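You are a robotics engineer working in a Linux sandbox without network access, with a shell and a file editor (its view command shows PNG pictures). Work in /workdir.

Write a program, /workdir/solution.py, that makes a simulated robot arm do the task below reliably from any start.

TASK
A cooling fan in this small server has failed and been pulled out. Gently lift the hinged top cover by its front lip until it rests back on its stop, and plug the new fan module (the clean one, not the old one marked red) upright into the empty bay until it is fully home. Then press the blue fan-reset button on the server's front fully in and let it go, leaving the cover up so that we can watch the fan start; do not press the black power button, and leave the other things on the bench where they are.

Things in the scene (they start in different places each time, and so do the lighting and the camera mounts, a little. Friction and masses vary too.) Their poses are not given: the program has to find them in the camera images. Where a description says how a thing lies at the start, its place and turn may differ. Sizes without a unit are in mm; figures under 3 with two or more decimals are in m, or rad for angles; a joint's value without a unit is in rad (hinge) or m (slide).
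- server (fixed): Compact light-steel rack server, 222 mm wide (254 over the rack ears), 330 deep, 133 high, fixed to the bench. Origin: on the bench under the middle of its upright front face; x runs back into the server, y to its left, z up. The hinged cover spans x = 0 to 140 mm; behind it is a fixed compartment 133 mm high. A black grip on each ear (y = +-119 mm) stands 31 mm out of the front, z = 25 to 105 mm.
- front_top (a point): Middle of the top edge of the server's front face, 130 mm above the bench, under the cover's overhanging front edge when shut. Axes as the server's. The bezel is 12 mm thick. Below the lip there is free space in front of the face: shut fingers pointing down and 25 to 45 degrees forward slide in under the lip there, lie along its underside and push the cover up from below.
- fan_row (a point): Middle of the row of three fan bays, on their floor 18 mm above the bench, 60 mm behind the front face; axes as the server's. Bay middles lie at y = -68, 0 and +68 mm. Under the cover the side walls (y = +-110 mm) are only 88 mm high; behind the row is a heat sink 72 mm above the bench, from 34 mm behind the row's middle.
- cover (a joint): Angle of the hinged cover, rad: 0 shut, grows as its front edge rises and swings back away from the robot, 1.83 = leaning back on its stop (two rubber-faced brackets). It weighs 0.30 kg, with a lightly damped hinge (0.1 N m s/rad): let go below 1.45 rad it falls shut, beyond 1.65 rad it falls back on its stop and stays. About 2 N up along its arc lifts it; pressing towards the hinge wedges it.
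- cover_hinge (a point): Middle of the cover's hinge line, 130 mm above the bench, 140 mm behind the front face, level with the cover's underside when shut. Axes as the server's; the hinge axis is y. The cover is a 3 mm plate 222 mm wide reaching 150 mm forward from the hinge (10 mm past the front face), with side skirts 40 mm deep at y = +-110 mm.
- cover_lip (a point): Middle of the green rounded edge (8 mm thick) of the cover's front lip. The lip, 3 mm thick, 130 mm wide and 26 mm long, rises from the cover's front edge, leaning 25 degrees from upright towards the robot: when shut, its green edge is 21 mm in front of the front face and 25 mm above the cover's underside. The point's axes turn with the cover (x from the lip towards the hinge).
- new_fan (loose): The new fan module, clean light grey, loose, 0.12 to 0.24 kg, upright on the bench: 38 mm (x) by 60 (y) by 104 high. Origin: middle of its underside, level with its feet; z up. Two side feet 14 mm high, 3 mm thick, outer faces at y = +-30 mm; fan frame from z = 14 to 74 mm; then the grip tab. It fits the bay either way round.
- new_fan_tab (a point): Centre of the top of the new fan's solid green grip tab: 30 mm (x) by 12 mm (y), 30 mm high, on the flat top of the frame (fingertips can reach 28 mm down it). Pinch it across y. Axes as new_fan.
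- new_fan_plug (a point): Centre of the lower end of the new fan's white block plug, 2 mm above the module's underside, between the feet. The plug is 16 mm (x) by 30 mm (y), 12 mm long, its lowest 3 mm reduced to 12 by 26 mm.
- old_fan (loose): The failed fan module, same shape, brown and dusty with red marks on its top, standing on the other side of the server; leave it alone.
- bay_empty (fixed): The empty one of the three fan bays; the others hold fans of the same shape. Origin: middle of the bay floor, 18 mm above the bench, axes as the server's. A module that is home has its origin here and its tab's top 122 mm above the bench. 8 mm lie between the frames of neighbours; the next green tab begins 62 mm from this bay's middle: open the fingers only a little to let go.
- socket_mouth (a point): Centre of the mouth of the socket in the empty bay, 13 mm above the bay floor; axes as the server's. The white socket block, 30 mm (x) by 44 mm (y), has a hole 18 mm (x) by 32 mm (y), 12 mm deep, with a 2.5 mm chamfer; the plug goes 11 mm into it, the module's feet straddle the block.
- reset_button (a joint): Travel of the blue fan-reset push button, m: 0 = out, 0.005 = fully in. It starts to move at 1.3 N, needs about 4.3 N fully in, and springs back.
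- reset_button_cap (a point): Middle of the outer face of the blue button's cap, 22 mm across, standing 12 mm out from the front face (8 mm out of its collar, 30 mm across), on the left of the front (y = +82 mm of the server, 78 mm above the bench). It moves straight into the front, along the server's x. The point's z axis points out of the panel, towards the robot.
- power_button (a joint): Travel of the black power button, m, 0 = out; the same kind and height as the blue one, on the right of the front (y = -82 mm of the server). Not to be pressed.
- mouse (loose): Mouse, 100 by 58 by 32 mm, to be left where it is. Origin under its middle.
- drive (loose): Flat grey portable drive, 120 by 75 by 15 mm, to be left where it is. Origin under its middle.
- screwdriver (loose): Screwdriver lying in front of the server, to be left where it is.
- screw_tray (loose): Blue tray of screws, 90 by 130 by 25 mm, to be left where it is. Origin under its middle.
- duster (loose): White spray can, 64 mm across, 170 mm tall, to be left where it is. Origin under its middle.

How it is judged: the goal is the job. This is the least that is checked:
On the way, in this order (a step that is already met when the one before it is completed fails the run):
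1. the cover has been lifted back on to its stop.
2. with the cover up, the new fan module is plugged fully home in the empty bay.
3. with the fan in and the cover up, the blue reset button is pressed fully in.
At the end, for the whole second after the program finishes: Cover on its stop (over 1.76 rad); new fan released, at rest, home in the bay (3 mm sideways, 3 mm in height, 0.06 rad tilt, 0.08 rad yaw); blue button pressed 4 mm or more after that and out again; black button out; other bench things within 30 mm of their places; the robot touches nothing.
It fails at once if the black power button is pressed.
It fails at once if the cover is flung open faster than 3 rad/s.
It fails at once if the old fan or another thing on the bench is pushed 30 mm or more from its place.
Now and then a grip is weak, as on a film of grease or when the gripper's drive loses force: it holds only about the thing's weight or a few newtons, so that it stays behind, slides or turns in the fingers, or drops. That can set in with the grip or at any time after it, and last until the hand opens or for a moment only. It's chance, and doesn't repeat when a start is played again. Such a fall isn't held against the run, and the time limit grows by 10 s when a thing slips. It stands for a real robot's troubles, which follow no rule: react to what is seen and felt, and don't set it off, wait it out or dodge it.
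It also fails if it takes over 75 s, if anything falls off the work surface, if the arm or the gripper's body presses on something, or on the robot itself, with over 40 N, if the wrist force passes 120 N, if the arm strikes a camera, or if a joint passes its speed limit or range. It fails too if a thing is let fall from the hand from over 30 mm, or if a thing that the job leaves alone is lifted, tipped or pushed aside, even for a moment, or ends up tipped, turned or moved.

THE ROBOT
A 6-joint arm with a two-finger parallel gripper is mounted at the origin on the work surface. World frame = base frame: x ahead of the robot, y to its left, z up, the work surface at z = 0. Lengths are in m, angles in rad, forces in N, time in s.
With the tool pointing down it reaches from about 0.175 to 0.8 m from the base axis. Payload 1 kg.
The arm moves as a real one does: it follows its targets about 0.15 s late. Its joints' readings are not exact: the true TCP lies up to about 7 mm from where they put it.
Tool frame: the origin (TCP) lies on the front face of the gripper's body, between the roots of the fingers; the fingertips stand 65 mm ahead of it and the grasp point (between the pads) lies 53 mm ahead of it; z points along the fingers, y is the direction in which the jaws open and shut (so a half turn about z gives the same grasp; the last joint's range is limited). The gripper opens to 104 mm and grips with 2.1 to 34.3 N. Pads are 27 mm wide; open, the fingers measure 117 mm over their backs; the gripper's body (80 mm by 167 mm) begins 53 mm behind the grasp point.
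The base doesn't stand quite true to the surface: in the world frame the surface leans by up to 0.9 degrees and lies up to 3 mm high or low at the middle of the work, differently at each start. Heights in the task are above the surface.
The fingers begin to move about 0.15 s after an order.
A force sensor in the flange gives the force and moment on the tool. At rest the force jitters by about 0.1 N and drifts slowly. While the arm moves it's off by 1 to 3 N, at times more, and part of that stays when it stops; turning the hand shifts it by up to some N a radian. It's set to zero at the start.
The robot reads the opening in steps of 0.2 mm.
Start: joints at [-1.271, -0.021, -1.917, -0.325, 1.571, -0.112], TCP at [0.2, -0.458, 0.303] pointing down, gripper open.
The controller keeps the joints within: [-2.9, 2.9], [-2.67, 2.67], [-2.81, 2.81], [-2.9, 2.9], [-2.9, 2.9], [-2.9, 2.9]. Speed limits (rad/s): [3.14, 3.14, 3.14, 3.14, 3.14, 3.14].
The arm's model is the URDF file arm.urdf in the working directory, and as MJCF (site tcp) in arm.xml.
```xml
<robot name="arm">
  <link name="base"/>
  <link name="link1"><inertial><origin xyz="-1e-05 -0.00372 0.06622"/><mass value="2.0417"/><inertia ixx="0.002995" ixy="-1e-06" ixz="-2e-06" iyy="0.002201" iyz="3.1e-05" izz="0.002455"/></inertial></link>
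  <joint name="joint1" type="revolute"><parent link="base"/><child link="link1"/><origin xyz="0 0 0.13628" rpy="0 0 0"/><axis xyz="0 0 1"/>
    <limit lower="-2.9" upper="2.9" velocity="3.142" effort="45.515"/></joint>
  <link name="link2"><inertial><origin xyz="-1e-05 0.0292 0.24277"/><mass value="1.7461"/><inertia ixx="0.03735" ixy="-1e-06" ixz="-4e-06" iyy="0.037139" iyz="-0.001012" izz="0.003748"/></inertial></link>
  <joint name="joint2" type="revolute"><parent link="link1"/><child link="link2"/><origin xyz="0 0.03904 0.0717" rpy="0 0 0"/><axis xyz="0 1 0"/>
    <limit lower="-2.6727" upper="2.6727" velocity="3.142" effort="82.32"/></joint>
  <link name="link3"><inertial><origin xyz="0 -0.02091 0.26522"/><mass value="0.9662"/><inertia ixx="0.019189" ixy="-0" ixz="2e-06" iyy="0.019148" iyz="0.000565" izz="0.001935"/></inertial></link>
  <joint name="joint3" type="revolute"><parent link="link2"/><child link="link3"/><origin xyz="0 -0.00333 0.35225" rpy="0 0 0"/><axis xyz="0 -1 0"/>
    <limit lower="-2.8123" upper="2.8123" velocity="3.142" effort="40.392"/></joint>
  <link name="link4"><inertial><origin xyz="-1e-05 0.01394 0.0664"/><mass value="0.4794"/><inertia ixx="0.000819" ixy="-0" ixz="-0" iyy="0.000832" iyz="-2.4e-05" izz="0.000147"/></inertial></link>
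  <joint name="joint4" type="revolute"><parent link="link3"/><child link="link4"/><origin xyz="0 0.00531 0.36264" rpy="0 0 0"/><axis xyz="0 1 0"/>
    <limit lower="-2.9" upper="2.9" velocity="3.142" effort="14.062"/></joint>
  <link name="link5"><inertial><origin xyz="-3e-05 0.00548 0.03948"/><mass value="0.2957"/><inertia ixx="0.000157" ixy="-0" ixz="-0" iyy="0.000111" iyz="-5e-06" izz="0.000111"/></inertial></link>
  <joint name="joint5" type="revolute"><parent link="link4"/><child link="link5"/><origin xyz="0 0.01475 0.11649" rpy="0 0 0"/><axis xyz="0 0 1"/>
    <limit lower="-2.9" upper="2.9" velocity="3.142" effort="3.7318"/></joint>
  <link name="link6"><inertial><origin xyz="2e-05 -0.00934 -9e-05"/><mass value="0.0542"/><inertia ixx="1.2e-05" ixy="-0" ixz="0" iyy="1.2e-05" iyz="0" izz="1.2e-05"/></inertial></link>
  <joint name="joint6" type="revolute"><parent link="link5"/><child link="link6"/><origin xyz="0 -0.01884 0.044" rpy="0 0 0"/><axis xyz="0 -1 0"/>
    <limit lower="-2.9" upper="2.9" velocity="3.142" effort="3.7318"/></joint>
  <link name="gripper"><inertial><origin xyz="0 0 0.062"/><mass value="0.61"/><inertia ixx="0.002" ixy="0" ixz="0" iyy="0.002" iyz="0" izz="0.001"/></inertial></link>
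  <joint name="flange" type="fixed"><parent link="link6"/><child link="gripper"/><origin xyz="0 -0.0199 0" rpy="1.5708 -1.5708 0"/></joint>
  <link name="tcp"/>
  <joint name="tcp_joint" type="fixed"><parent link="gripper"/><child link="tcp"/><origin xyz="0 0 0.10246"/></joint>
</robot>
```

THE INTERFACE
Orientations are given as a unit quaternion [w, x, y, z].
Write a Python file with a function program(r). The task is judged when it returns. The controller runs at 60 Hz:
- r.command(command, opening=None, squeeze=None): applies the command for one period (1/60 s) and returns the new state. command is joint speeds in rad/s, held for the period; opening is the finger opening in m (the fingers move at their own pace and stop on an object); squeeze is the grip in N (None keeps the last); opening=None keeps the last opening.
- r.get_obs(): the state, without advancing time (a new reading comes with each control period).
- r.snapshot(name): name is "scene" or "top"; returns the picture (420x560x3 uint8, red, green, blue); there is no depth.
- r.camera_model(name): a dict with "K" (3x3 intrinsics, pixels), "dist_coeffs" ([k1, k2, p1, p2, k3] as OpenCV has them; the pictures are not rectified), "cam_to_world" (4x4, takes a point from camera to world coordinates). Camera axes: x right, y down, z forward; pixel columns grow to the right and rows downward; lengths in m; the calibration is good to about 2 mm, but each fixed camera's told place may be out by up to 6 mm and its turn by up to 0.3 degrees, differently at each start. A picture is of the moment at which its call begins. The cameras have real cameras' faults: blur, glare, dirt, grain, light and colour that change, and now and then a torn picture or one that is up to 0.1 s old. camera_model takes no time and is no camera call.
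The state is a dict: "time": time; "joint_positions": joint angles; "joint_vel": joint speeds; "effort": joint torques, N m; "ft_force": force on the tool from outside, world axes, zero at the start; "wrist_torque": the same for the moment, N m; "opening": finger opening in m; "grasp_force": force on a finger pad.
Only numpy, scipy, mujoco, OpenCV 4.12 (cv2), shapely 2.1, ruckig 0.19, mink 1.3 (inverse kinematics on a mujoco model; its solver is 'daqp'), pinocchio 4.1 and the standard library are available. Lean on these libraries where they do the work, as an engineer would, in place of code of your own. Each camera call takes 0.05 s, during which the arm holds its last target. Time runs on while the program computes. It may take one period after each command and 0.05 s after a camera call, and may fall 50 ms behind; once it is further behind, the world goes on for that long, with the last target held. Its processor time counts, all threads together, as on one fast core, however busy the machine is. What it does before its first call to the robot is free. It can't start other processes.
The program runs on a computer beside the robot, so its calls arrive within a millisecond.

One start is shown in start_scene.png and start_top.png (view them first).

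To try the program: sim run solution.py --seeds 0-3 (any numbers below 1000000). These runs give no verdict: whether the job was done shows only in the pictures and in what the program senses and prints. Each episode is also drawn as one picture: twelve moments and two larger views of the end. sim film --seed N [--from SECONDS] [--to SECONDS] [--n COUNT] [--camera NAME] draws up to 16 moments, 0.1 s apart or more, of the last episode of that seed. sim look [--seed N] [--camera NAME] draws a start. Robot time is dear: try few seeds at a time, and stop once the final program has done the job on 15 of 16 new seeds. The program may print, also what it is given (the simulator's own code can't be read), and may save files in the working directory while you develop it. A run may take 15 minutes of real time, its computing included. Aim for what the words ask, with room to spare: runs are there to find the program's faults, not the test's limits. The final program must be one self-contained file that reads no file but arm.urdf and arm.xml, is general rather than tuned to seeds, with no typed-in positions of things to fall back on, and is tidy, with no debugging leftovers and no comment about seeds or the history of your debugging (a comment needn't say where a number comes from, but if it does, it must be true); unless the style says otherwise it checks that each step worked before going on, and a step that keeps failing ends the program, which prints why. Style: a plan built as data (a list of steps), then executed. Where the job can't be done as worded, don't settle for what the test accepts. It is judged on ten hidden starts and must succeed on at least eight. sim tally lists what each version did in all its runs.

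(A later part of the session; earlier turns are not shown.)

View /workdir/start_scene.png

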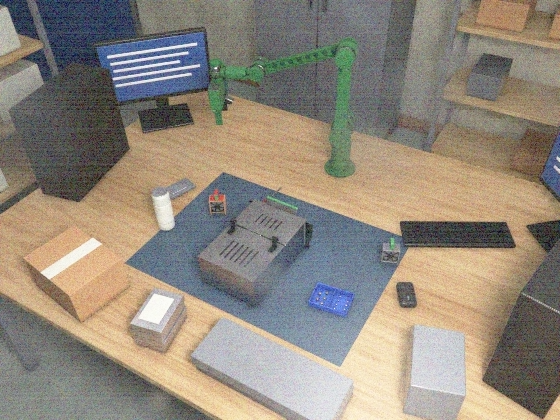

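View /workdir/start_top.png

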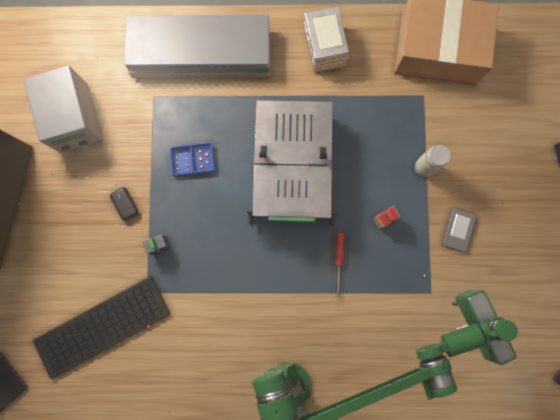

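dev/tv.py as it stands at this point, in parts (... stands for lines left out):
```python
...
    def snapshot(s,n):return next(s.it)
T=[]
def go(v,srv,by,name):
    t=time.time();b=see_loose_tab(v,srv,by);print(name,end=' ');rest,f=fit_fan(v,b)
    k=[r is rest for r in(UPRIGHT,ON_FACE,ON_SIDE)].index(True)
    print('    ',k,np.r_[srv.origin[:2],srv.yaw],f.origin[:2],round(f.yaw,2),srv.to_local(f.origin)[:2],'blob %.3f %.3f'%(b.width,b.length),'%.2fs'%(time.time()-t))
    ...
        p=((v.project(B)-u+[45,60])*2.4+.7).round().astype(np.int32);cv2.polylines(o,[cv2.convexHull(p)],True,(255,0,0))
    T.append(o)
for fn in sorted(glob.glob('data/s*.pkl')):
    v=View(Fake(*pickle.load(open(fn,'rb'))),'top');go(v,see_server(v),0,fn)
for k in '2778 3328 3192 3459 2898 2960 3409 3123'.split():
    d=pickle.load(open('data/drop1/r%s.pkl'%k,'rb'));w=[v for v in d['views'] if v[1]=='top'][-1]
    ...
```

```bash
cd /workdir; cat > solution.py <<'E'
"""Replace a server's fan: lift the cover, plug in the new module, press the reset button.

The top camera finds things to within a centimetre or two. Three light touches on the server then
measure how far the camera and the arm disagree, and every later move is corrected by that.
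The steps are listed in PLAN, at the end. Lengths are in m, angles in rad, forces in N.
"""
import itertools
from collections import Counter, deque, namedtuple

import cv2
import mink
import mujoco
import numpy as np
import ruckig
from scipy import ndimage, optimize
from scipy.special import expit

UP = np.array([0.0, 0.0, 1.0])

# Arm and gripper
DT = 1 / 60
LAG_TICKS = 8                # the joints follow their targets this many periods late
TIP = 0.065                  # TCP to fingertips
FLANGE_TO_TIP = 0.167
PAD_HALF_WIDTH = 0.0135
SHUT_HALF_THICKNESS = 0.0073
FIRM, LIGHT, LOOSE = 34.0, 10.0, 2.5           # grips
PARK = np.array([0.25, 0.0, 0.29, 0.0, 0.0])   # near the base, out of the top camera's way
TRAVEL_HEIGHT = 0.23         # fingertips pass over everything but the raised cover
LIFT_TILT, PRESS_TILT = np.radians(45), np.radians(35)

# Server, in its own frame
HALF_WIDTH, DEPTH, HEIGHT, BEZEL = 0.111, 0.330, 0.133, 0.012
HINGE = np.array([0.140, 0.0, 0.130])
COVER_LENGTH, COVER_STOP = 0.150, 1.83
LIP_FROM_HINGE = np.linspace((-0.161, -0.06, 0.025), (-0.161, 0.06, 0.025), 20)
BAY_X, BAY_YS, BAY_FLOOR, FAN_GAP = 0.060, (-0.068, 0.0, 0.068), 0.018, 0.008
BUTTON_Y, BUTTON_Z, BUTTON_OUT, BUTTON_TRAVEL = 0.082, 0.078, -0.012, 0.005

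# Fan module, in its own frame
FAN_HALF_DEPTH, FRAME_TOP, TAB_TOP, TAB_THICKNESS = 0.019, 0.074, 0.104, 0.012
TAB_GRIP = 0.094             # where along its length a fan that lies is pinched
CARRY_HEIGHT = 0.150         # of its underside, to clear the bezel and the other tabs
HOME_MARGIN = 0.003          # a plug caught on the socket's mouth stands at least 5.5 mm proud

GREEN_LEVELS = (0.11, 0.06, 0.2)   # thresholds for ordinary light, for glare and for greenish light


class StepFailed(Exception):
    """A step did not have its effect; the message says what was seen or felt."""


def require(condition, why):
    if not condition:
        raise StepFailed(why)


# ---------------------------------------------------------------------------- geometry

def rot_y(angle):
    c, s = np.cos(angle), np.sin(angle)
    return np.array([[c, 0, s], [0, 1, 0], [-s, 0, c]])


def rot_z(angle):
    c, s = np.cos(angle), np.sin(angle)
    return np.array([[c, -s, 0], [s, c, 0], [0, 0, 1]])


def nearest_angle(angle, reference=0.0, period=np.pi):
    """The angle, give or take whole periods, that is nearest to the reference."""
    return reference + (angle - reference + period / 2) % period - period / 2


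def bearing(point):
    return np.arctan2(point[1], point[0])


def box_corners(low, high):
    return np.array(list(itertools.product(*zip(low, high))))


def tool_rotation(yaw, tilt):
    """Jaws level, fingers pointing down and by `tilt` forward along the heading `yaw`."""
    return rot_z(yaw) @ rot_y(-tilt) @ np.diag([1, -1, -1])


class Frame:
    """A level frame on the bench."""

    def __init__(self, origin, yaw):
        self.origin, self.yaw, self.axes = np.array(origin, float), yaw, rot_z(yaw)

    def to_world(self, points):
        return np.asarray(points) @ self.axes.T + self.origin

    def to_local(self, points):
        return (np.asarray(points) - self.origin) @ self.axes

    def shifted(self, offset):
        return Frame(self.origin + offset, self.yaw)

    def pose(self, x, y, z, tilt=0.0):
        """Hand pose (x, y, z, yaw, tilt) with the middle of the fingertips at a local point."""
        return np.r_[self.to_world([x, y, z]), self.yaw, tilt]

    def edge_pose(self, x, y, z, tilt):
        """Hand pose with the fingertips' forward edge at a local point."""
        return self.pose(x - PAD_HALF_WIDTH * np.cos(tilt), y, z - PAD_HALF_WIDTH * np.sin(tilt), tilt)


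def lip_points(angle):
    return HINGE + LIP_FROM_HINGE @ rot_y(angle).T


def over_server(server, point):
    x, y, _ = server.to_local(point)
    return 0 < x < DEPTH and abs(y) < HALF_WIDTH


Rest = namedtuple("Rest", "body tab tab_height tab_width")


def resting(turn, tab_height, tab_width, lit_length):
    """One way for the fan to rest: the corners of its frame and tab, about the spot under the tab."""
    boxes = (box_corners((-FAN_HALF_DEPTH, -0.030, 0.010), (FAN_HALF_DEPTH, 0.030, FRAME_TOP)),
             box_corners((-0.015, -0.006, TAB_TOP - lit_length), (0.015, 0.006, TAB_TOP)))
    return Rest(*[(box - TAB_GRIP * UP) @ turn.T + tab_height * UP for box in boxes], tab_height, tab_width)


# The foot of a standing tab is in shade. A lying tab points along x.
UPRIGHT = resting(np.eye(3), TAB_GRIP, TAB_THICKNESS, 0.02)
ON_FACE = resting(rot_y(np.pi / 2), FAN_HALF_DEPTH, TAB_THICKNESS, 0.03)
ON_SIDE = resting(rot_y(np.pi / 2) @ rot_z(np.pi / 2), 0.030, 0.030, 0.03)


# ---------------------------------------------------------------------------- vision

Blob = namedtuple("Blob", "centre width length heading")


class View:
    """A camera's picture with its calibration; the median of several rides out grain and tears."""

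    def __init__(self, robot, name, shots=5):
        model = robot.camera_model(name)
        self.K = np.array(model["K"], float)
        self.distortion = np.array(model["dist_coeffs"], float)
        to_world = np.array(model["cam_to_world"], float)
        self.axes, self.eye = to_world[:3, :3], to_world[:3, 3]
        image = np.median([robot.snapshot(name) for _ in range(shots)], axis=0)
        self.image = cv2.GaussianBlur(image.astype(np.float32), (0, 0), 0.7)
        red, green, blue = cv2.split(self.image)
        self.green = (green - np.maximum(red, blue)) / (green + 20)

    def project(self, points):
        local = (np.reshape(points, (-1, 3)) - self.eye) @ self.axes
        return cv2.projectPoints(local, np.zeros(3), np.zeros(3), self.K, self.distortion)[0][:, 0]

    def on_plane(self, pixels, height):
        flat = cv2.undistortPoints(np.reshape(pixels, (-1, 1, 2)).astype(float), self.K, self.distortion)
        rays = np.c_[flat[:, 0], np.ones(len(flat))] @ self.axes.T
        return self.eye + rays * (height - self.eye[2]) / rays[:, 2:]

    def sample(self, channel, points):
        return ndimage.map_coordinates(channel, self.project(points).T[::-1], order=1, mode="nearest")

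    def green_blobs(self, height, level):
        """Green patches, measured as if they lay flat at this height."""
        labels = ndimage.label(self.green > level, np.ones((3, 3)))[0]
        for rows, columns in ndimage.value_indices(labels, ignore_value=0).values():
            if len(rows) >= 12:
                points = self.on_plane(np.c_[columns, rows], height)
                spread, directions = np.linalg.eigh(np.cov(points[:, :2].T))
                yield Blob(points.mean(0), *np.sqrt(12 * np.abs(spread)), bearing(directions[:, 1]))

    def silhouette(self, corners, pixels):
        """How far each pixel is covered by the convex body with these corners."""
        outline = self.project(corners)
        outline = outline[cv2.convexHull(outline.astype(np.float32), returnPoints=False)[:, 0]]
        along = np.roll(outline, -1, axis=0) - outline
        inward = np.c_[-along[:, 1], along[:, 0]] / np.linalg.norm(along, axis=1, keepdims=True)
        return expit((pixels @ inward.T - (outline * inward).sum(1)).min(1) / 0.55)


def see_server(view):
    """Fit the outline of the shut server's top, starting from each patch that could be its lip."""
    edges = [((0, HALF_WIDTH), (DEPTH, HALF_WIDTH), (0, 1), 30),
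             ((0, -HALF_WIDTH), (DEPTH, -HALF_WIDTH), (0, 1), 30),
             ((DEPTH, -0.1), (DEPTH, 0.1), (1, 0), 50)]
    outline = np.vstack([np.linspace((*a, HEIGHT), (*b, HEIGHT), n) for a, b, _, n in edges])
    across = np.vstack([np.tile((*normal, 0), (n, 1)) for _, _, normal, n in edges])
    channels = cv2.split(np.sqrt(view.image))
    lip = lip_points(0)

    def misfit(x, reach):
        frame = Frame((x[0], x[1], 0), x[2])
        sides = frame.to_world(np.vstack([outline + reach * across, outline - reach * across]))
        colours = np.array([view.sample(c, sides) for c in channels]).reshape(3, 2, -1)
        contrast = np.linalg.norm(colours[:, 0] - colours[:, 1], axis=0)
        return -np.mean(contrast / (contrast + 4)) - np.mean(view.sample(view.green, frame.to_world(lip)))

    def fit_from(blob):
        yaw = nearest_angle(blob.heading + np.pi / 2)
        slack = max(0.13 - blob.length, 0) / 2 + 0.006      # glare can hide part of the lip
        x = min((np.r_[(blob.centre + rot_z(turn) @ (-lip[0, 0], side, 0))[:2], turn]
                 for side in np.arange(-slack, slack, 0.005) for turn in (yaw - 0.04, yaw, yaw + 0.04)),
                key=lambda start: misfit(start, 0.008))
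        for reach in (0.008, 0.003):
            simplex = x + reach * np.vstack([np.zeros(3), np.diag([0.5, 0.5, 3])])
            fit = optimize.minimize(misfit, x, args=(reach,), method="Nelder-Mead",
                                    options=dict(initial_simplex=simplex, xatol=2e-4, fatol=1e-3))
            x = fit.x
        return fit

    fits = [fit_from(blob) for level in GREEN_LEVELS for blob in view.green_blobs(lip[0, 2], level)
            if blob.width < 0.02 and 0.045 < blob.length < 0.16 and blob.centre[0] > PARK[0]]
    best = min(fits, key=lambda fit: fit.fun, default=None)
    require(best is not None and best.fun < -0.3, "no shut server with a green lip is in sight")
    return Frame((*best.x[:2], 0), best.x[2])


def see_cover_angle(view, server):
    """The cover angle at which the green lip shows best."""
    angles = np.arange(-0.1, 2.1, 0.01)
    green = [np.median(view.sample(view.green, server.to_world(lip_points(a)))) for a in angles]
    require(max(green) > 0.05, "the cover's lip is not in sight")
    return angles[np.argmax(green)]


def see_tabs(view, server):
    """How green it is, bay by bay, where the tab of a module that is home would be."""
    top = BAY_FLOOR + TAB_TOP
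    lines = [np.linspace((BAY_X - 0.01, y, top), (BAY_X + 0.01, y, top), 8) for y in BAY_YS]
    return np.array([view.sample(view.green, server.to_world(line)).mean() for line in lines])


def see_loose_tab(view, server, bay_y):
    """The green patch that is the new fan's tab: on the bench, or fallen into its bay."""
    def could_be_tab(blob):
        if blob.width < 0.009 or not 0.02 < blob.length < 0.055:
            return False
        if over_server(server, blob.centre):
            x, y, _ = server.to_local(blob.centre)
            return BEZEL < x < 0.11 and abs(y - bay_y) < 0.04
        return blob.centre[0] > PARK[0] + 0.06 and np.hypot(*blob.centre[:2]) < 0.75

    for level in GREEN_LEVELS:
        tabs = list(filter(could_be_tab, view.green_blobs(UPRIGHT.tab_height, level)))
        on_bench = [tab for tab in tabs if not over_server(server, tab.centre)]
        if tabs:
            return max(on_bench or tabs, key=lambda tab: tab.width * tab.length)
    raise StepFailed("the new fan's green tab is nowhere within reach")


def fit_fan(view, tab, rests):
    """Fit the silhouettes of tab and frame to the picture's hues, which shadows hardly change.

    Returns the way of resting that fits best, and the frame on the bench under the tab.
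    """
    centre = view.project(tab.centre)
    pixels = np.mgrid[-34:35, -34:35].reshape(2, -1).T + centre.round().astype(int)
    pixels = np.clip(pixels, 0, np.array(view.green.shape[::-1]) - 1)
    colour, green = view.image[pixels[:, 1], pixels[:, 0]], view.green[pixels[:, 1], pixels[:, 0]]
    hue = 100 * (colour - colour.mean(1, keepdims=True)) / (colour.sum(1, keepdims=True) + 30)
    # The grey fan is warmer than the mat and cooler than wood; all else counts as background.
    warmth = hue[:, 0] - hue[:, 2]
    wood = warmth > 9
    require(not wood.all(), "nothing grey is near the green patch")
    hue -= np.median(hue[~wood], axis=0)
    hue[(wood | (warmth < np.median(warmth[~wood]))) & (green < 0.05)] = 0

    def residual(x, rest):
        frame = Frame((x[0], x[1], 0), x[2])
        on_tab = view.silhouette(frame.to_world(rest.tab), pixels)
        layers = np.c_[on_tab, view.silhouette(frame.to_world(rest.body), pixels) * (1 - on_tab)]
        return (layers @ np.linalg.lstsq(layers, hue, rcond=None)[0] - hue).ravel()

    fits = []
    for rest in rests:
        place = view.on_plane(centre, rest.tab_height)[0, :2]
        start = min((np.r_[place, yaw] for yaw in np.arange(-np.pi, np.pi, np.pi / 12)),
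                    key=lambda x: np.linalg.norm(residual(x, rest)))
        fit = optimize.least_squares(residual, start, args=(rest,), x_scale=[0.003, 0.003, 0.1],
                                     bounds=(start - (0.01, 0.01, 0.5), start + (0.01, 0.01, 0.5)),
                                     loss="soft_l1", f_scale=3, max_nfev=15, ftol=1e-4)
        fits.append((fit.cost, rest, fit.x))
    _, rest, (x, y, yaw) = min(fits, key=lambda fit: fit[0])
    return rest, Frame((x, y, 0), nearest_angle(yaw) if rest is UPRIGHT else yaw)


# ---------------------------------------------------------------------------- arm

class Arm:
    """Moves the fingertips through poses (x, y, z, yaw, tilt), as the joint readings measure them."""

    def __init__(self, robot):
        model = mujoco.MjModel.from_xml_path("arm.xml")
        self.wanted, self.measured = mink.Configuration(model), mink.Configuration(model)
        self.task = mink.FrameTask("tcp", "site", position_cost=1.0, orientation_cost=0.3)
        self.limits = [mink.ConfigurationLimit(model, min_distance_from_limits=0.05),
                       mink.VelocityLimit(model, {f"joint{i}": 2.2 for i in range(1, 7)})]
        self.planner = ruckig.Ruckig(5, DT)
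        self.robot, self.state = robot, robot.get_obs()
        self.wanted.update(np.array(self.state["joint_positions"]))
        self.recent_joints = deque([self.wanted.q], maxlen=LAG_TICKS)
        self.recent_wrench = deque(maxlen=10)
        self.no_load = np.zeros(6)
        hand = self.wanted.get_transform_frame_to_world("tcp", "site")
        self.pose = np.r_[self.tip(), bearing(hand.rotation().as_matrix()[:, 0]), 0.0]
        self.velocity, self.acceleration = np.zeros(5), np.zeros(5)
        self.opening = self.squeeze = None

    def tip(self):
        self.measured.update(np.array(self.state["joint_positions"]))
        return self.measured.get_transform_frame_to_world("tcp", "site").apply(TIP * UP)

    def load(self):
        """Force and moment on the hand since it was last tared."""
        return (self.recent_wrench[-1] + self.recent_wrench[-2]) / 2 - self.no_load

    def side_force(self, reach):
        """Level force at `reach` below the fingertips, from the wrist's moment (the cleaner signal)."""
        moment = self.load()[3:]
        return np.array([-moment[1], moment[0], 0]) / (FLANGE_TO_TIP + reach)

    def fingers(self, opening, squeeze=FIRM):
        self.opening, self.squeeze = opening, squeeze

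    def tick(self, pose, trim=True):
        """One control period. Trimming removes sag and stiction; it must be off in contact."""
        self.pose = np.array(pose)
        rotation = tool_rotation(*self.pose[3:])
        self.task.set_target(mink.SE3.from_rotation_and_translation(
            mink.SO3.from_matrix(rotation), self.pose[:3] - TIP * rotation[:, 2]))
        speeds = mink.solve_ik(self.wanted, [self.task], DT, "daqp", damping=1e-7, limits=self.limits)
        self.wanted.integrate_inplace(speeds, DT)
        due = self.recent_joints[0]
        self.recent_joints.append(self.wanted.q)
        if trim and np.abs(self.wanted.q - due).max() < 0.025:
            speeds = speeds + np.clip(2.5 * (due - self.state["joint_positions"]), -0.03, 0.03)
        self.state = self.robot.command(speeds, opening=self.opening, squeeze=self.squeeze)
        self.recent_wrench.append(np.r_[self.state["ft_force"], self.state["wrist_torque"]])

    def hold(self, seconds, trim=True):
        self.velocity, self.acceleration = np.zeros(5), np.zeros(5)
        for _ in range(round(seconds / DT)):
            self.tick(self.pose, trim)

    def tare(self, seconds=0.35):
        self.hold(seconds)
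        self.no_load = np.mean(self.recent_wrench, axis=0)

    def move(self, goal, speed=0.45, blend=0.0, until=None, trim=True):
        """Go straight to a pose, or to within `blend` of it without stopping.

        Returns True if the condition `until` cut the move short.
        """
        now, following = ruckig.InputParameter(5), ruckig.OutputParameter(5)
        now.current_position, now.target_position = self.pose, goal
        now.current_velocity, now.current_acceleration = self.velocity, self.acceleration
        now.max_velocity = [speed] * 3 + [1.4, 1.0]
        now.max_acceleration = [1.0] * 3 + [4.0, 3.0]
        now.max_jerk = [8.0] * 3 + [30.0, 20.0]
        now.synchronization = ruckig.Synchronization.Phase
        while True:
            result = self.planner.update(now, following)
            following.pass_to_input(now)
            self.velocity, self.acceleration = following.new_velocity, following.new_acceleration
            self.tick(following.new_position, trim)
            if until is not None and until():
                self.velocity, self.acceleration = np.zeros(5), np.zeros(5)
                return True
            if result != ruckig.Result.Working or np.linalg.norm(self.pose[:3] - goal[:3]) < blend:
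                return False

    def shift(self, offset, **options):
        return self.move(self.pose + np.r_[offset, 0, 0], **options)

    def rise(self, height, blend=0.03, **options):
        return self.shift(UP * max(height - self.pose[2], 0), blend=blend, **options)

    def touch(self, direction, distance, speed=0.02, back=0.003, felt=None):
        """Feel forward and back off. Returns where the fingertips stopped, or None."""
        def fingers_felt():
            force = -self.load()[:3] @ direction
            return force > 7 or (force > 2 and self.state["grasp_force"] > 1)

        self.tare()
        if not self.shift(direction * distance, speed=speed, until=felt or fingers_felt):
            return None
        contact = self.tip()
        self.shift(direction * ((contact - self.pose[:3]) @ direction - back), speed=0.08, trim=False)
        return contact

    def lean(self, direction, force, sideways=0.0):
        """One period of advancing until `force` resists. Returns the resistance."""
        resistance = -self.load()[:3] @ direction
        advance = np.clip(0.003 * (force - resistance), -0.018, 0.018)
        self.tick(self.pose + np.r_[(direction * advance + sideways) * DT, 0, 0], trim=False)
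        return resistance

    def push(self, direction, force, distance, sideways=lambda: 0.0):
        """Advance until `force` steadily resists. Returns False if nothing does within `distance`."""
        start, steady = self.pose[:3] @ direction, deque(maxlen=round(0.45 / DT))
        for _ in range(round(5 / DT)):
            resistance = self.lean(direction, force, sideways())
            steady.append(self.tip() @ direction if resistance > 0.7 * force else np.nan)
            if len(steady) == steady.maxlen and np.ptp(steady) < 0.0003:
                return True
            if self.pose[:3] @ direction - start > distance:
                break
        return False

    def unload(self, direction, force):
        """Draw back until less than `force` resists."""
        for _ in range(round(1 / DT)):
            if self.lean(direction, force - 2) < force:
                return


# ---------------------------------------------------------------------------- the job

class Job:
    """The steps of the plan, and what they have found out so far."""

    def __init__(self, robot):
        self.robot, self.arm = robot, Arm(robot)
        self.seen_server = None      # where the camera has the server
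        self.server = None           # where the arm has it
        self.bay = None              # index of the empty bay
        self.empty_green = None      # how green that bay looked while empty
        self.fan, self.rest = None, UPRIGHT
        self.first_place = None      # where the fan stood at first, so known to be free

    @property
    def bay_y(self):
        return BAY_YS[self.bay]

    def look(self):
        """Get out of the top camera's way and take a picture."""
        self.arm.rise(TRAVEL_HEIGHT)
        self.arm.move(PARK)
        self.arm.hold(0.1)
        return View(self.robot, "top")

    # The server and its cover

    def find_server(self):
        self.seen_server = see_server(View(self.robot, "top"))

    def feel_server(self):
        """Touch the server's top, its right side and its front."""
        arm = self.arm

        def correct(axis, sign, expected, what):
            direction = self.server.axes[:, axis]
            contact = arm.touch(sign * direction, 0.05)
            require(contact is not None, f"did not feel the server's {what}")
            error = (contact - expected[:3]) @ direction
            require(abs(error) < 0.025, f"felt the server's {what} too far from where it was seen")
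            self.server = self.server.shifted(error * direction)

        if self.server is not None:
            arm.shift(-0.04 * self.server.axes[:, 0])       # out from under the lip
        self.server = self.seen_server
        arm.fingers(0.0)
        arm.rise(TRAVEL_HEIGHT)
        arm.move(self.server.pose(BAY_X, 0, TRAVEL_HEIGHT), blend=0.05)
        arm.move(self.server.pose(BAY_X, 0, HEIGHT + 0.022))
        correct(2, -1, self.server.pose(0, 0, HEIGHT), "top")

        side = -HALF_WIDTH - SHUT_HALF_THICKNESS
        arm.move(self.server.pose(BAY_X, 0, HEIGHT + 0.015), blend=0.008)
        arm.move(self.server.pose(BAY_X, side - 0.025, HEIGHT + 0.015), blend=0.005)
        arm.move(self.server.pose(BAY_X, side - 0.025, HEIGHT - 0.012))
        correct(1, 1, self.server.pose(0, side, 0), "side")

        arm.move(self.server.pose(BAY_X, side - 0.008, 0.19), blend=0.02)
        arm.move(self.server.pose(-0.08, -0.03, 0.19, LIFT_TILT / 2), blend=0.025)
        arm.move(self.server.edge_pose(-0.06, 0, 0.125, LIFT_TILT), blend=0.015)
        arm.move(self.server.edge_pose(-0.024, 0, 0.113, LIFT_TILT))
        correct(0, 1, self.server.edge_pose(0, 0, 0, LIFT_TILT), "front")

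    def cover_pose(self, angle):
        """Hand pose that props the cover at this angle, the fingertips just under the lip's root.

        The fingers go deeper only once the cover is well up: earlier, their drag would wedge it.
        """
        depth = np.interp(angle, (0.0, 0.6, 1.3), (0.0115, 0.0100, 0.0160))
        slope = max(angle, np.pi / 2 - LIFT_TILT)
        point = HINGE + rot_y(angle) @ (-COVER_LENGTH, 0, 0) + rot_y(slope) @ (depth, 0, 0)
        return self.server.edge_pose(*point, LIFT_TILT)

    def lift_cover(self):
        """Follow the lip's arc to just short of the stop, on to which the cover then settles."""
        arm = self.arm
        first, last, seconds = -0.04, COVER_STOP - 0.06, 4.5
        if np.linalg.norm(arm.pose - self.cover_pose(first)) > 0.05:
            arm.move(self.server.edge_pose(-0.06, 0, 0.125, LIFT_TILT), blend=0.015)
        arm.move(self.cover_pose(first), speed=0.08)
        arm.tare(0.25)
        for s in np.linspace(0, 1, round(seconds / DT)):
            eased = s - 0.8 * np.sin(2 * np.pi * s) / (2 * np.pi)
            arm.tick(self.cover_pose(first + (last - first) * eased), trim=False)
            if np.linalg.norm(arm.load()[:3]) > 20:
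                break
        arm.hold(0.3, trim=False)
        arm.shift(self.server.axes @ (-0.07, 0, 0.02), blend=0.04)
        self.check_cover(self.look())

    def check_cover(self, view):
        angle = see_cover_angle(view, self.seen_server)
        require(angle > COVER_STOP - 0.1, f"the cover stands at {angle:.2f} rad, not on its stop")

    def find_bay(self):
        green = see_tabs(self.look(), self.seen_server)
        least, second = np.sort(green)[:2]
        require(second > 0.04 and second - least > 0.04, "cannot tell which bay is empty")
        self.bay, self.empty_green = np.argmin(green), least

    # Taking hold of the fan

    def fan_lost(self):
        return self.arm.state["opening"] < TAB_THICKNESS / 2

    def grip_weak(self):
        return self.arm.state["grasp_force"] < 0.85 * FIRM

    def pinch(self, width):
        """Shut the fingers on the tab; if the grip feels weak, let go and take it afresh."""
        arm = self.arm
        for _ in range(3):
            arm.fingers(0.0)
            arm.hold(0.6, trim=False)
            held = abs(arm.state["opening"] - width) < 0.003
            if held and not self.grip_weak():
                return
            print("the grip feels weak" if held else "the fingers missed the tab")
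            self.let_go()
            require(held, "the tab is not between the fingers")
        raise StepFailed("the grip stays weak")

    def let_go(self):
        self.arm.fingers(self.arm.state["opening"] + 0.018, LIGHT)
        self.arm.hold(0.4, trim=False)

    def carry(self, pose, **options):
        require(not self.arm.move(pose, until=self.fan_lost, **options), "the fan slipped out of the fingers")

    def find_fan(self):
        """At first it stands on the bench; after a slip it may lie there, or be in its bay."""
        view = self.look()
        tab = see_loose_tab(view, self.seen_server, self.bay_y)
        if over_server(self.seen_server, tab.centre):
            top = view.on_plane(view.project(tab.centre), BAY_FLOOR + TAB_TOP)[0]
            self.rest, seen = UPRIGHT, Frame((*top[:2], BAY_FLOOR), self.seen_server.yaw)
        else:
            self.rest, seen = fit_fan(view, tab, (UPRIGHT, ON_FACE, ON_SIDE) if self.first_place else (UPRIGHT,))
        self.fan = seen.shifted(self.server.origin - self.seen_server.origin)
        self.first_place = self.first_place or self.fan

    def stand_fan_up(self):
        """If the fan lies, pinch its tab from above and turn the hand level to stand it where it was."""
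        if self.rest is UPRIGHT:
            return
        arm, radial = self.arm, bearing(self.fan.origin)
        yaw = np.clip(nearest_angle(self.fan.yaw, radial, 2 * np.pi), radial - 2.7, radial + 2.7)
        lying = Frame(self.fan.origin, yaw)
        arm.fingers(self.rest.tab_width + 0.024)
        arm.move(lying.pose(0, 0, TRAVEL_HEIGHT))
        arm.tare(0.2)
        blocked = arm.move(lying.pose(0, 0, 0.03), speed=0.1, until=lambda: arm.load()[2] > 6)
        bench = None if blocked else arm.touch(-UP, 0.045, back=self.rest.tab_height - 0.012)
        require(bench is not None and lying.to_local(bench)[2] < 0.012, "the fingers cannot get down to the tab")
        self.pinch(self.rest.tab_width)

        # The hand comes to lie across the arm's reach, on the side away from the server.
        place = self.first_place.origin
        outward = np.sign(self.server.to_local(place)[1])
        standing = Frame(place, bearing(place) + outward * np.pi / 2)
        self.carry(lying.pose(0, 0, 0.13), speed=0.25, blend=0.02)
        self.carry(standing.pose(0, 0, 0.14), speed=0.25)
        self.carry(standing.pose(0, 0, TAB_GRIP + 0.025, -np.pi / 2))
        arm.touch(-UP, 0.045, back=0.001, felt=lambda: arm.load()[2] > 4)
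        self.let_go()
        self.find_fan()
        require(self.rest is UPRIGHT, "the fan is still lying")

    def grip_fan(self):
        """Lower the fingers astride the tab until they feel the frame, then pinch."""
        arm = self.arm
        arm.fingers(0.036)
        arm.move(self.fan.pose(0, 0, TRAVEL_HEIGHT), blend=0.04)
        in_bay = over_server(self.server, self.fan.origin)     # it may stand on the socket's rim
        arm.move(self.fan.pose(0, 0, TAB_TOP + (0.03 if in_bay else 0.015)))
        contact = arm.touch(-UP, 0.075, back=0.0015)
        require(contact is not None and abs(self.fan.to_local(contact)[2] - FRAME_TOP) < 0.022,
                "the fingers did not come down on the fan's frame")
        arm.hold(0.1, trim=False)
        self.pinch(TAB_THICKNESS)

    def carry_fan(self):
        """Lift the fan over its bay. If the grip weakens on the way up, put the fan back."""
        arm, start = self.arm, self.arm.pose
        over_bay = self.server.pose(BAY_X, self.bay_y, CARRY_HEIGHT + FRAME_TOP)
        if arm.rise(over_bay[2], speed=0.3, blend=0.015, until=self.grip_weak):
            arm.move(start + np.r_[0.03 * UP * (arm.pose[2] > start[2] + 0.03), 0, 0], speed=0.25, until=self.fan_lost)
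            require(not self.fan_lost(), "the fan slipped out of the fingers")
            arm.move(start, speed=0.03, until=lambda: arm.load()[2] > 4 or self.fan_lost())
            self.let_go()
            raise StepFailed("the grip went weak, so the fan was put back")
        self.carry(over_bay, speed=0.35, blend=0.005)

    # Plugging it in

    def give_way(self):
        """Level velocity that eases the side force on the plug."""
        force = self.arm.side_force(FRAME_TOP)
        return np.clip(0.002 * (force - np.clip(force, -0.3, 0.3)), -0.008, 0.008)

    def try_socket(self, offset):
        """Lower the fan lightly, then press it down with the fingertips. True if it is home."""
        arm, seated = self.arm, BAY_FLOOR + FRAME_TOP
        self.carry(self.server.shifted(offset).pose(BAY_X, self.bay_y, seated + 0.04), speed=0.2)
        arm.tare(0.4)
        arm.shift(-0.024 * UP, speed=0.03, blend=0.002, until=lambda: arm.load()[2] > 4)
        arm.push(-UP, 6, 0.05, self.give_way)
        require(not self.fan_lost(), "the fan slipped out of the fingers")
        arm.fingers(0.0, LOOSE)     # a tab that has slid down the fingers can now slide back
        pressed = arm.push(-UP, 10, 0.04, self.give_way)
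        home = pressed and abs(self.server.to_local(arm.tip())[2] - seated) < HOME_MARGIN
        arm.fingers(0.0, LOOSE if home else FIRM)
        arm.unload(-UP, 2.5)
        return home

    def feel_fan(self):
        """Touch the bezel's inside and a neighbour with the fan. Returns how far to shift the hand."""
        arm, offset = self.arm, np.zeros(3)
        forward, left = self.server.axes[:, 0], self.server.axes[:, 1]
        self.carry(arm.pose + np.r_[0.03 * UP, 0, 0], speed=0.06, blend=0.015, trim=False)
        for direction, gap, underside in ((-forward, BAY_X - BEZEL - FAN_HALF_DEPTH, 0.095),
                                          (-left if self.bay_y > 0 else left, FAN_GAP, 0.070)):
            centred = self.server.pose(BAY_X, self.bay_y, underside + FRAME_TOP)
            self.carry(centred + np.r_[offset + direction * max(gap - 0.012, 0), 0, 0], speed=0.15)
            contact = arm.touch(direction, 0.025, speed=0.012,
                                felt=lambda: arm.side_force(FRAME_TOP) @ direction < -0.7)
            if contact is not None:
                offset += direction * ((contact - centred[:3]) @ direction - gap)
        return offset

    def plug_fan(self):
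        home = self.try_socket(np.zeros(3))
        for _ in range(2):
            if not home:
                print("the plug caught on the socket; feeling how the fan sits in the fingers")
                home = self.try_socket(self.feel_fan())
        self.let_go()
        self.arm.rise(0.19, speed=0.2)
        require(home, "the plug does not go into the socket")

    # The button

    def press_button(self):
        """Push the blue cap with the fingertips' edge until it stops, having felt it travel."""
        arm, forward = self.arm, self.server.axes[:, 0]
        arm.fingers(0.0)
        if over_server(self.server, arm.pose[:3]):
            arm.move(self.server.edge_pose(-0.06, BUTTON_Y, 0.19, PRESS_TILT), blend=0.03)
        arm.move(self.server.edge_pose(-0.035, BUTTON_Y, BUTTON_Z, PRESS_TILT), blend=0.01)
        arm.move(self.server.edge_pose(BUTTON_OUT - 0.006, BUTTON_Y, BUTTON_Z, PRESS_TILT))
        arm.tare()
        arm.shift(0.012 * forward, speed=0.012, until=lambda: arm.state["grasp_force"] > 0.2)
        met = arm.tip()
        stopped = arm.push(forward, 8, 0.02)
        travel = (arm.tip() - met) @ forward
        arm.shift(-0.04 * forward, speed=0.1, blend=0.01, trim=False)
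        require(stopped and travel > 0.85 * BUTTON_TRAVEL, f"the button went in by {1000 * travel:.1f} mm")

    def check_result(self):
        view = self.look()
        self.check_cover(view)
        require(see_tabs(view, self.seen_server)[self.bay] > self.empty_green + 0.04,
                "the new fan's tab does not show in its bay")


# A step raises StepFailed unless it worked. The plan then goes on from `retry_from` (by default the
# step itself), until the step has used up its tries.
Step = namedtuple("Step", "name action tries retry_from", defaults=(None,))

PLAN = [
    Step("find the server", Job.find_server, 4),
    Step("feel the server", Job.feel_server, 2),
    Step("lift the cover", Job.lift_cover, 3),
    Step("find the empty bay", Job.find_bay, 4),
    Step("find the new fan", Job.find_fan, 4),
    Step("have the fan upright", Job.stand_fan_up, 2, "find the new fan"),
    Step("grip the fan", Job.grip_fan, 3, "find the new fan"),
    Step("carry the fan", Job.carry_fan, 4, "find the new fan"),
    Step("plug the fan in", Job.plug_fan, 3, "find the new fan"),
    Step("press the reset button", Job.press_button, 3),
    Step("check the result", Job.check_result, 2),
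]


def program(r):
    job, failures = Job(r), Counter()
    names = [step.name for step in PLAN]
    index = 0
    while index < len(PLAN):
        step = PLAN[index]
        try:
            step.action(job)
        except StepFailed as why:
            failures[step.name] += 1
            print(f"{r.get_obs()['time']:5.1f} s  could not {step.name}: {why}")
            if failures[step.name] >= step.tries:
                print(f"Giving up: could not {step.name} in {step.tries} tries.")
                return
            index = names.index(step.retry_from or step.name)
        else:
            print(f"{r.get_obs()['time']:5.1f} s  done: {step.name}")
            index += 1
E
sed -i 's/rest,f=fit_fan(v,b)/rest,f=fit_fan(v,b,(UPRIGHT,ON_FACE,ON_SIDE))/; s/go(v,see_server(v),0,fn)/t=time.time();s=see_server(v);print("%.2f"%(time.time()-t),end=" ");go(v,s,0,fn)/' dev/tv.py; OMP_NUM_THREADS=1 python dev/tv.py
```

View /workdir/a.png

```text
0.13 data/s281596.pkl      0 [ 0.5193 -0.0176 -0.0026] [ 0.5409 -0.344 ] 0.11 [ 0.0224 -0.3264] blob 0.018 0.031 0.23s
0.20 data/s284365.pkl      0 [ 0.5434 -0.0699  0.0184] [ 0.5016 -0.3543] 0.06 [-0.047  -0.2836] blob 0.016 0.031 0.23s
0.13 data/s284374.pkl      0 [0.5557 0.0551 0.0002] [0.5104 0.3673] 0.51 [-0.0452  0.3122] blob 0.017 0.033 0.18s
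0.13 data/s284590.pkl      0 [ 0.517   0.0059 -0.014 ] [ 0.4098 -0.2834] -0.24 [-0.1032 -0.2908] blob 0.019 0.032 0.22s
0.18 data/s288950.pkl      0 [ 0.5059 -0.0282  0.0295] [0.422  0.3743] 0.33 [-0.072   0.4048] blob 0.018 0.033 0.19s
0.08 data/s291874.pkl      1 [ 0.4921 -0.0435 -0.0759] [0.4886 0.4117] -2.25 [-0.038   0.4536] blob 0.009 0.027 0.28s
0.13 data/s293225.pkl      0 [ 0.5477 -0.0192 -0.0697] [0.3821 0.2924] 0.28 [-0.1869  0.2993] blob 0.014 0.029 0.23s
0.11 data/s293664.pkl      0 [0.5442 0.0559 0.0933] [ 0.4051 -0.3419] 0.05 [-0.1756 -0.3831] blob 0.021 0.033 0.22s
0.24 data/s297854.pkl      0 [ 0.5438 -0.0325 -0.038 ] [ 0.4797 -0.3551] 0.19 [-0.0518 -0.3248] blob 0.015 0.029 0.21s
0.16 data/s298764.pkl      0 [0.561  0.0414 0.0078] [ 0.4639 -0.3695] -0.41 [-0.1004 -0.4101] blob 0.016 0.032 0.20s
0.09 data/s299395.pkl      0 [ 0.5306 -0.0409 -0.0372] [ 0.3769 -0.2494] 0.23 [-0.1458 -0.2141] blob 0.016 0.031 0.21s
0.12 data/s300193.pkl      0 [0.538  0.0217 0.1179] [0.4558 0.2847] -0.01 [-0.0507  0.2709] blob 0.015 0.031 0.20s
0.22 data/s301390.pkl      2 [ 0.5695 -0.0367 -0.0502] [ 0.5013 -0.4157] 1.04 [-0.0491 -0.3819] blob 0.012 0.026 0.19s
0.13 data/s301942.pkl      0 [0.4899 0.0421 0.0876] [0.553  0.2836] -0.41 [0.084  0.2351] blob 0.018 0.034 0.23s
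0.14 data/s302359.pkl      0 [ 0.52    0.0319 -0.0698] [0.4158 0.4073] 0.58 [-0.1301  0.3672] blob 0.014 0.029 0.24s
0.12 data/s302649.pkl      0 [0.5028 0.0033 0.0774] [ 0.4969 -0.2269] -0.32 [-0.0237 -0.229 ] blob 0.016 0.031 0.16s
0.12 data/s303601.pkl      0 [ 0.5122 -0.022   0.0567] [ 0.4645 -0.2764] -0.32 [-0.0621 -0.2513] blob 0.016 0.034 0.19s
0.21 data/s303670.pkl      0 [ 0.5388 -0.0135 -0.0862] [0.4159 0.322 ] -0.19 [-0.1514  0.3237] blob 0.018 0.033 0.20s
0.12 data/s303738.pkl      0 [ 0.5475 -0.0816 -0.0244] [ 0.4212 -0.3533] -0.63 [-0.1196 -0.2746] blob 0.017 0.034 0.21s
0.12 data/s306798.pkl      0 [ 0.4869 -0.0231  0.0156] [0.3927 0.288 ] 0.36 [-0.0894  0.3126] blob 0.017 0.032 0.21s
0.08 data/s308581.pkl      1 [ 0.5433 -0.0194  0.0129] [0.5025 0.399 ] -1.73 [-0.0354  0.419 ] blob 0.014 0.030 0.25s
0.18 data/s308706.pkl      0 [ 0.5399 -0.0625  0.097 ] [ 0.4407 -0.3231] -0.15 [-0.124  -0.2497] blob 0.016 0.030 0.18s
0.13 data/s308819.pkl      0 [0.511  0.0033 0.0246] [0.5372 0.2475] 0.3 [0.0322 0.2435] blob 0.015 0.032 0.23s
0.36 data/s309463.pkl      0 [ 0.5552  0.0499 -0.0005] [ 0.5122 -0.338 ] 0.32 [-0.0428 -0.3879] blob 0.024 0.035 0.25s
0.09 data/s310655.pkl      0 [ 0.5069 -0.0082  0.0613] [ 0.4427 -0.2543] -0.01 [-0.0791 -0.2417] blob 0.014 0.031 0.22s
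0.18 data/s313923.pkl      0 [0.5366 0.0174 0.1088] [0.437  0.3654] -0.06 [-0.0612  0.3568] blob 0.015 0.029 0.22s
0.12 data/s316916.pkl      0 [0.5431 0.0096 0.0507] [0.467 0.268] 0.14 [-0.0629  0.262 ] blob 0.016 0.031 0.22s
0.21 data/s319347.pkl      0 [ 0.5149 -0.0039 -0.0381] [0.501  0.2671] 0.14 [-0.0242  0.2702] blob 0.020 0.034 0.26s
0.24 data/s320437.pkl      0 [ 0.5625 -0.0466 -0.07  ] [0.4733 0.3356] -0.31 [-0.1157  0.375 ] blob 0.018 0.031 0.21s
0.21 data/s324000.pkl      0 [0.5323 0.0114 0.1042] [0.434  0.2342] 0.08 [-0.0746  0.2318] blob 0.013 0.029 0.24s
0.16 data/s324795.pkl      0 [ 0.5552 -0.0219 -0.0867] [ 0.4289 -0.2986] 0.11 [-0.1019 -0.2866] blob 0.018 0.032 0.23s
0.23 data/s327956.pkl      0 [ 0.5428 -0.0698  0.0385] [0.4857 0.2908] -0.26 [-0.0431  0.3625] blob 0.019 0.033 0.20s
0.17 data/s330419.pkl      0 [ 0.5688 -0.0416  0.07  ] [0.5018 0.2982] -0.17 [-0.0431  0.3436] blob 0.020 0.032 0.20s
0.20 data/s332802.pkl      0 [ 0.5165  0.0256 -0.1113] [0.4652 0.3392] 0.55 [-0.0858  0.3059] blob 0.017 0.034 0.16s
0.17 data/s333596.pkl      0 [ 0.4926 -0.0175  0.0332] [ 0.4997 -0.3033] 0.16 [-0.0024 -0.2858] blob 0.016 0.032 0.20s
0.20 data/s336915.pkl      0 [ 0.4726 -0.0357 -0.0297] [ 0.4389 -0.3322] 0.25 [-0.0249 -0.2973] blob 0.017 0.029 0.21s
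0.15 data/s337253.pkl      0 [ 0.5385 -0.004  -0.0867] [0.4679 0.4048] 0.12 [-0.1058  0.4011] blob 0.014 0.028 0.22s
0.16 data/s342635.pkl      0 [ 0.5215 -0.0435 -0.0158] [ 0.4737 -0.2906] 0.62 [-0.044  -0.2478] blob 0.018 0.033 0.23s
0.13 data/s346228.pkl      0 [ 0.4896  0.0445 -0.1   ] [0.405  0.3574] 0.2 [-0.1154  0.303 ] blob 0.016 0.032 0.21s
0.21 data/s357764.pkl      0 [0.5789 0.0708 0.0568] [0.5256 0.3229] 0.28 [-0.0388  0.2547] blob 0.019 0.033 0.25s
[0.311  0.0011 0.3001] 1.819999999999999
2778      0 [ 0.5569  0.0491 -0.0633] [0.4471 0.3243] -0.57 [-0.127   0.2677] blob 0.021 0.033 0.22s
[-0.0026  0.3109  0.3133] 1.839999999999999
3328      1 [ 0.5483 -0.003   0.0667] [ 0.572  -0.3549] -1.32 [ 0.0002 -0.3527] blob 0.017 0.028 0.19s
[0.3227 0.0222 0.3154] 1.839999999999999
3192      1 [ 0.5151 -0.0773  0.0631] [0.6032 0.2075] 0.06 [0.1059 0.2787] blob 0.014 0.028 0.19s
[-0.033   0.2872  0.2633] 1.849999999999999
3459      0 [ 0.5727 -0.0357 -0.0875] [ 0.5026 -0.2402] 0.58 [-0.052  -0.2099] blob 0.018 0.030 0.23s
[0.2624 0.2722 0.0282] 1.839999999999999
2898      0 [ 0.5354  0.0335 -0.1097] [0.5057 0.3263] -0.24 [-0.0616  0.2877] blob 0.020 0.032 0.19s
[0.0054 0.3203 0.2978] 1.829999999999999
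2960      0 [ 0.5245  0.0848 -0.0781] [0.4628 0.3533] 0.46 [-0.0824  0.2629] blob 0.019 0.033 0.19s
[ 0.2873 -0.0038  0.2639] 1.849999999999999
3409      2 [ 0.5726  0.0311 -0.0615] [ 0.6164 -0.3568] -1.29 [ 0.0675 -0.3846] blob 0.022 0.029 0.17s
[-0.0253  0.2905  0.3035] 1.829999999999999
3123      0 [ 0.5489 -0.021   0.0881] [ 0.44  -0.321] 0.28 [-0.1349 -0.2893] blob 0.019 0.032 0.19s
```

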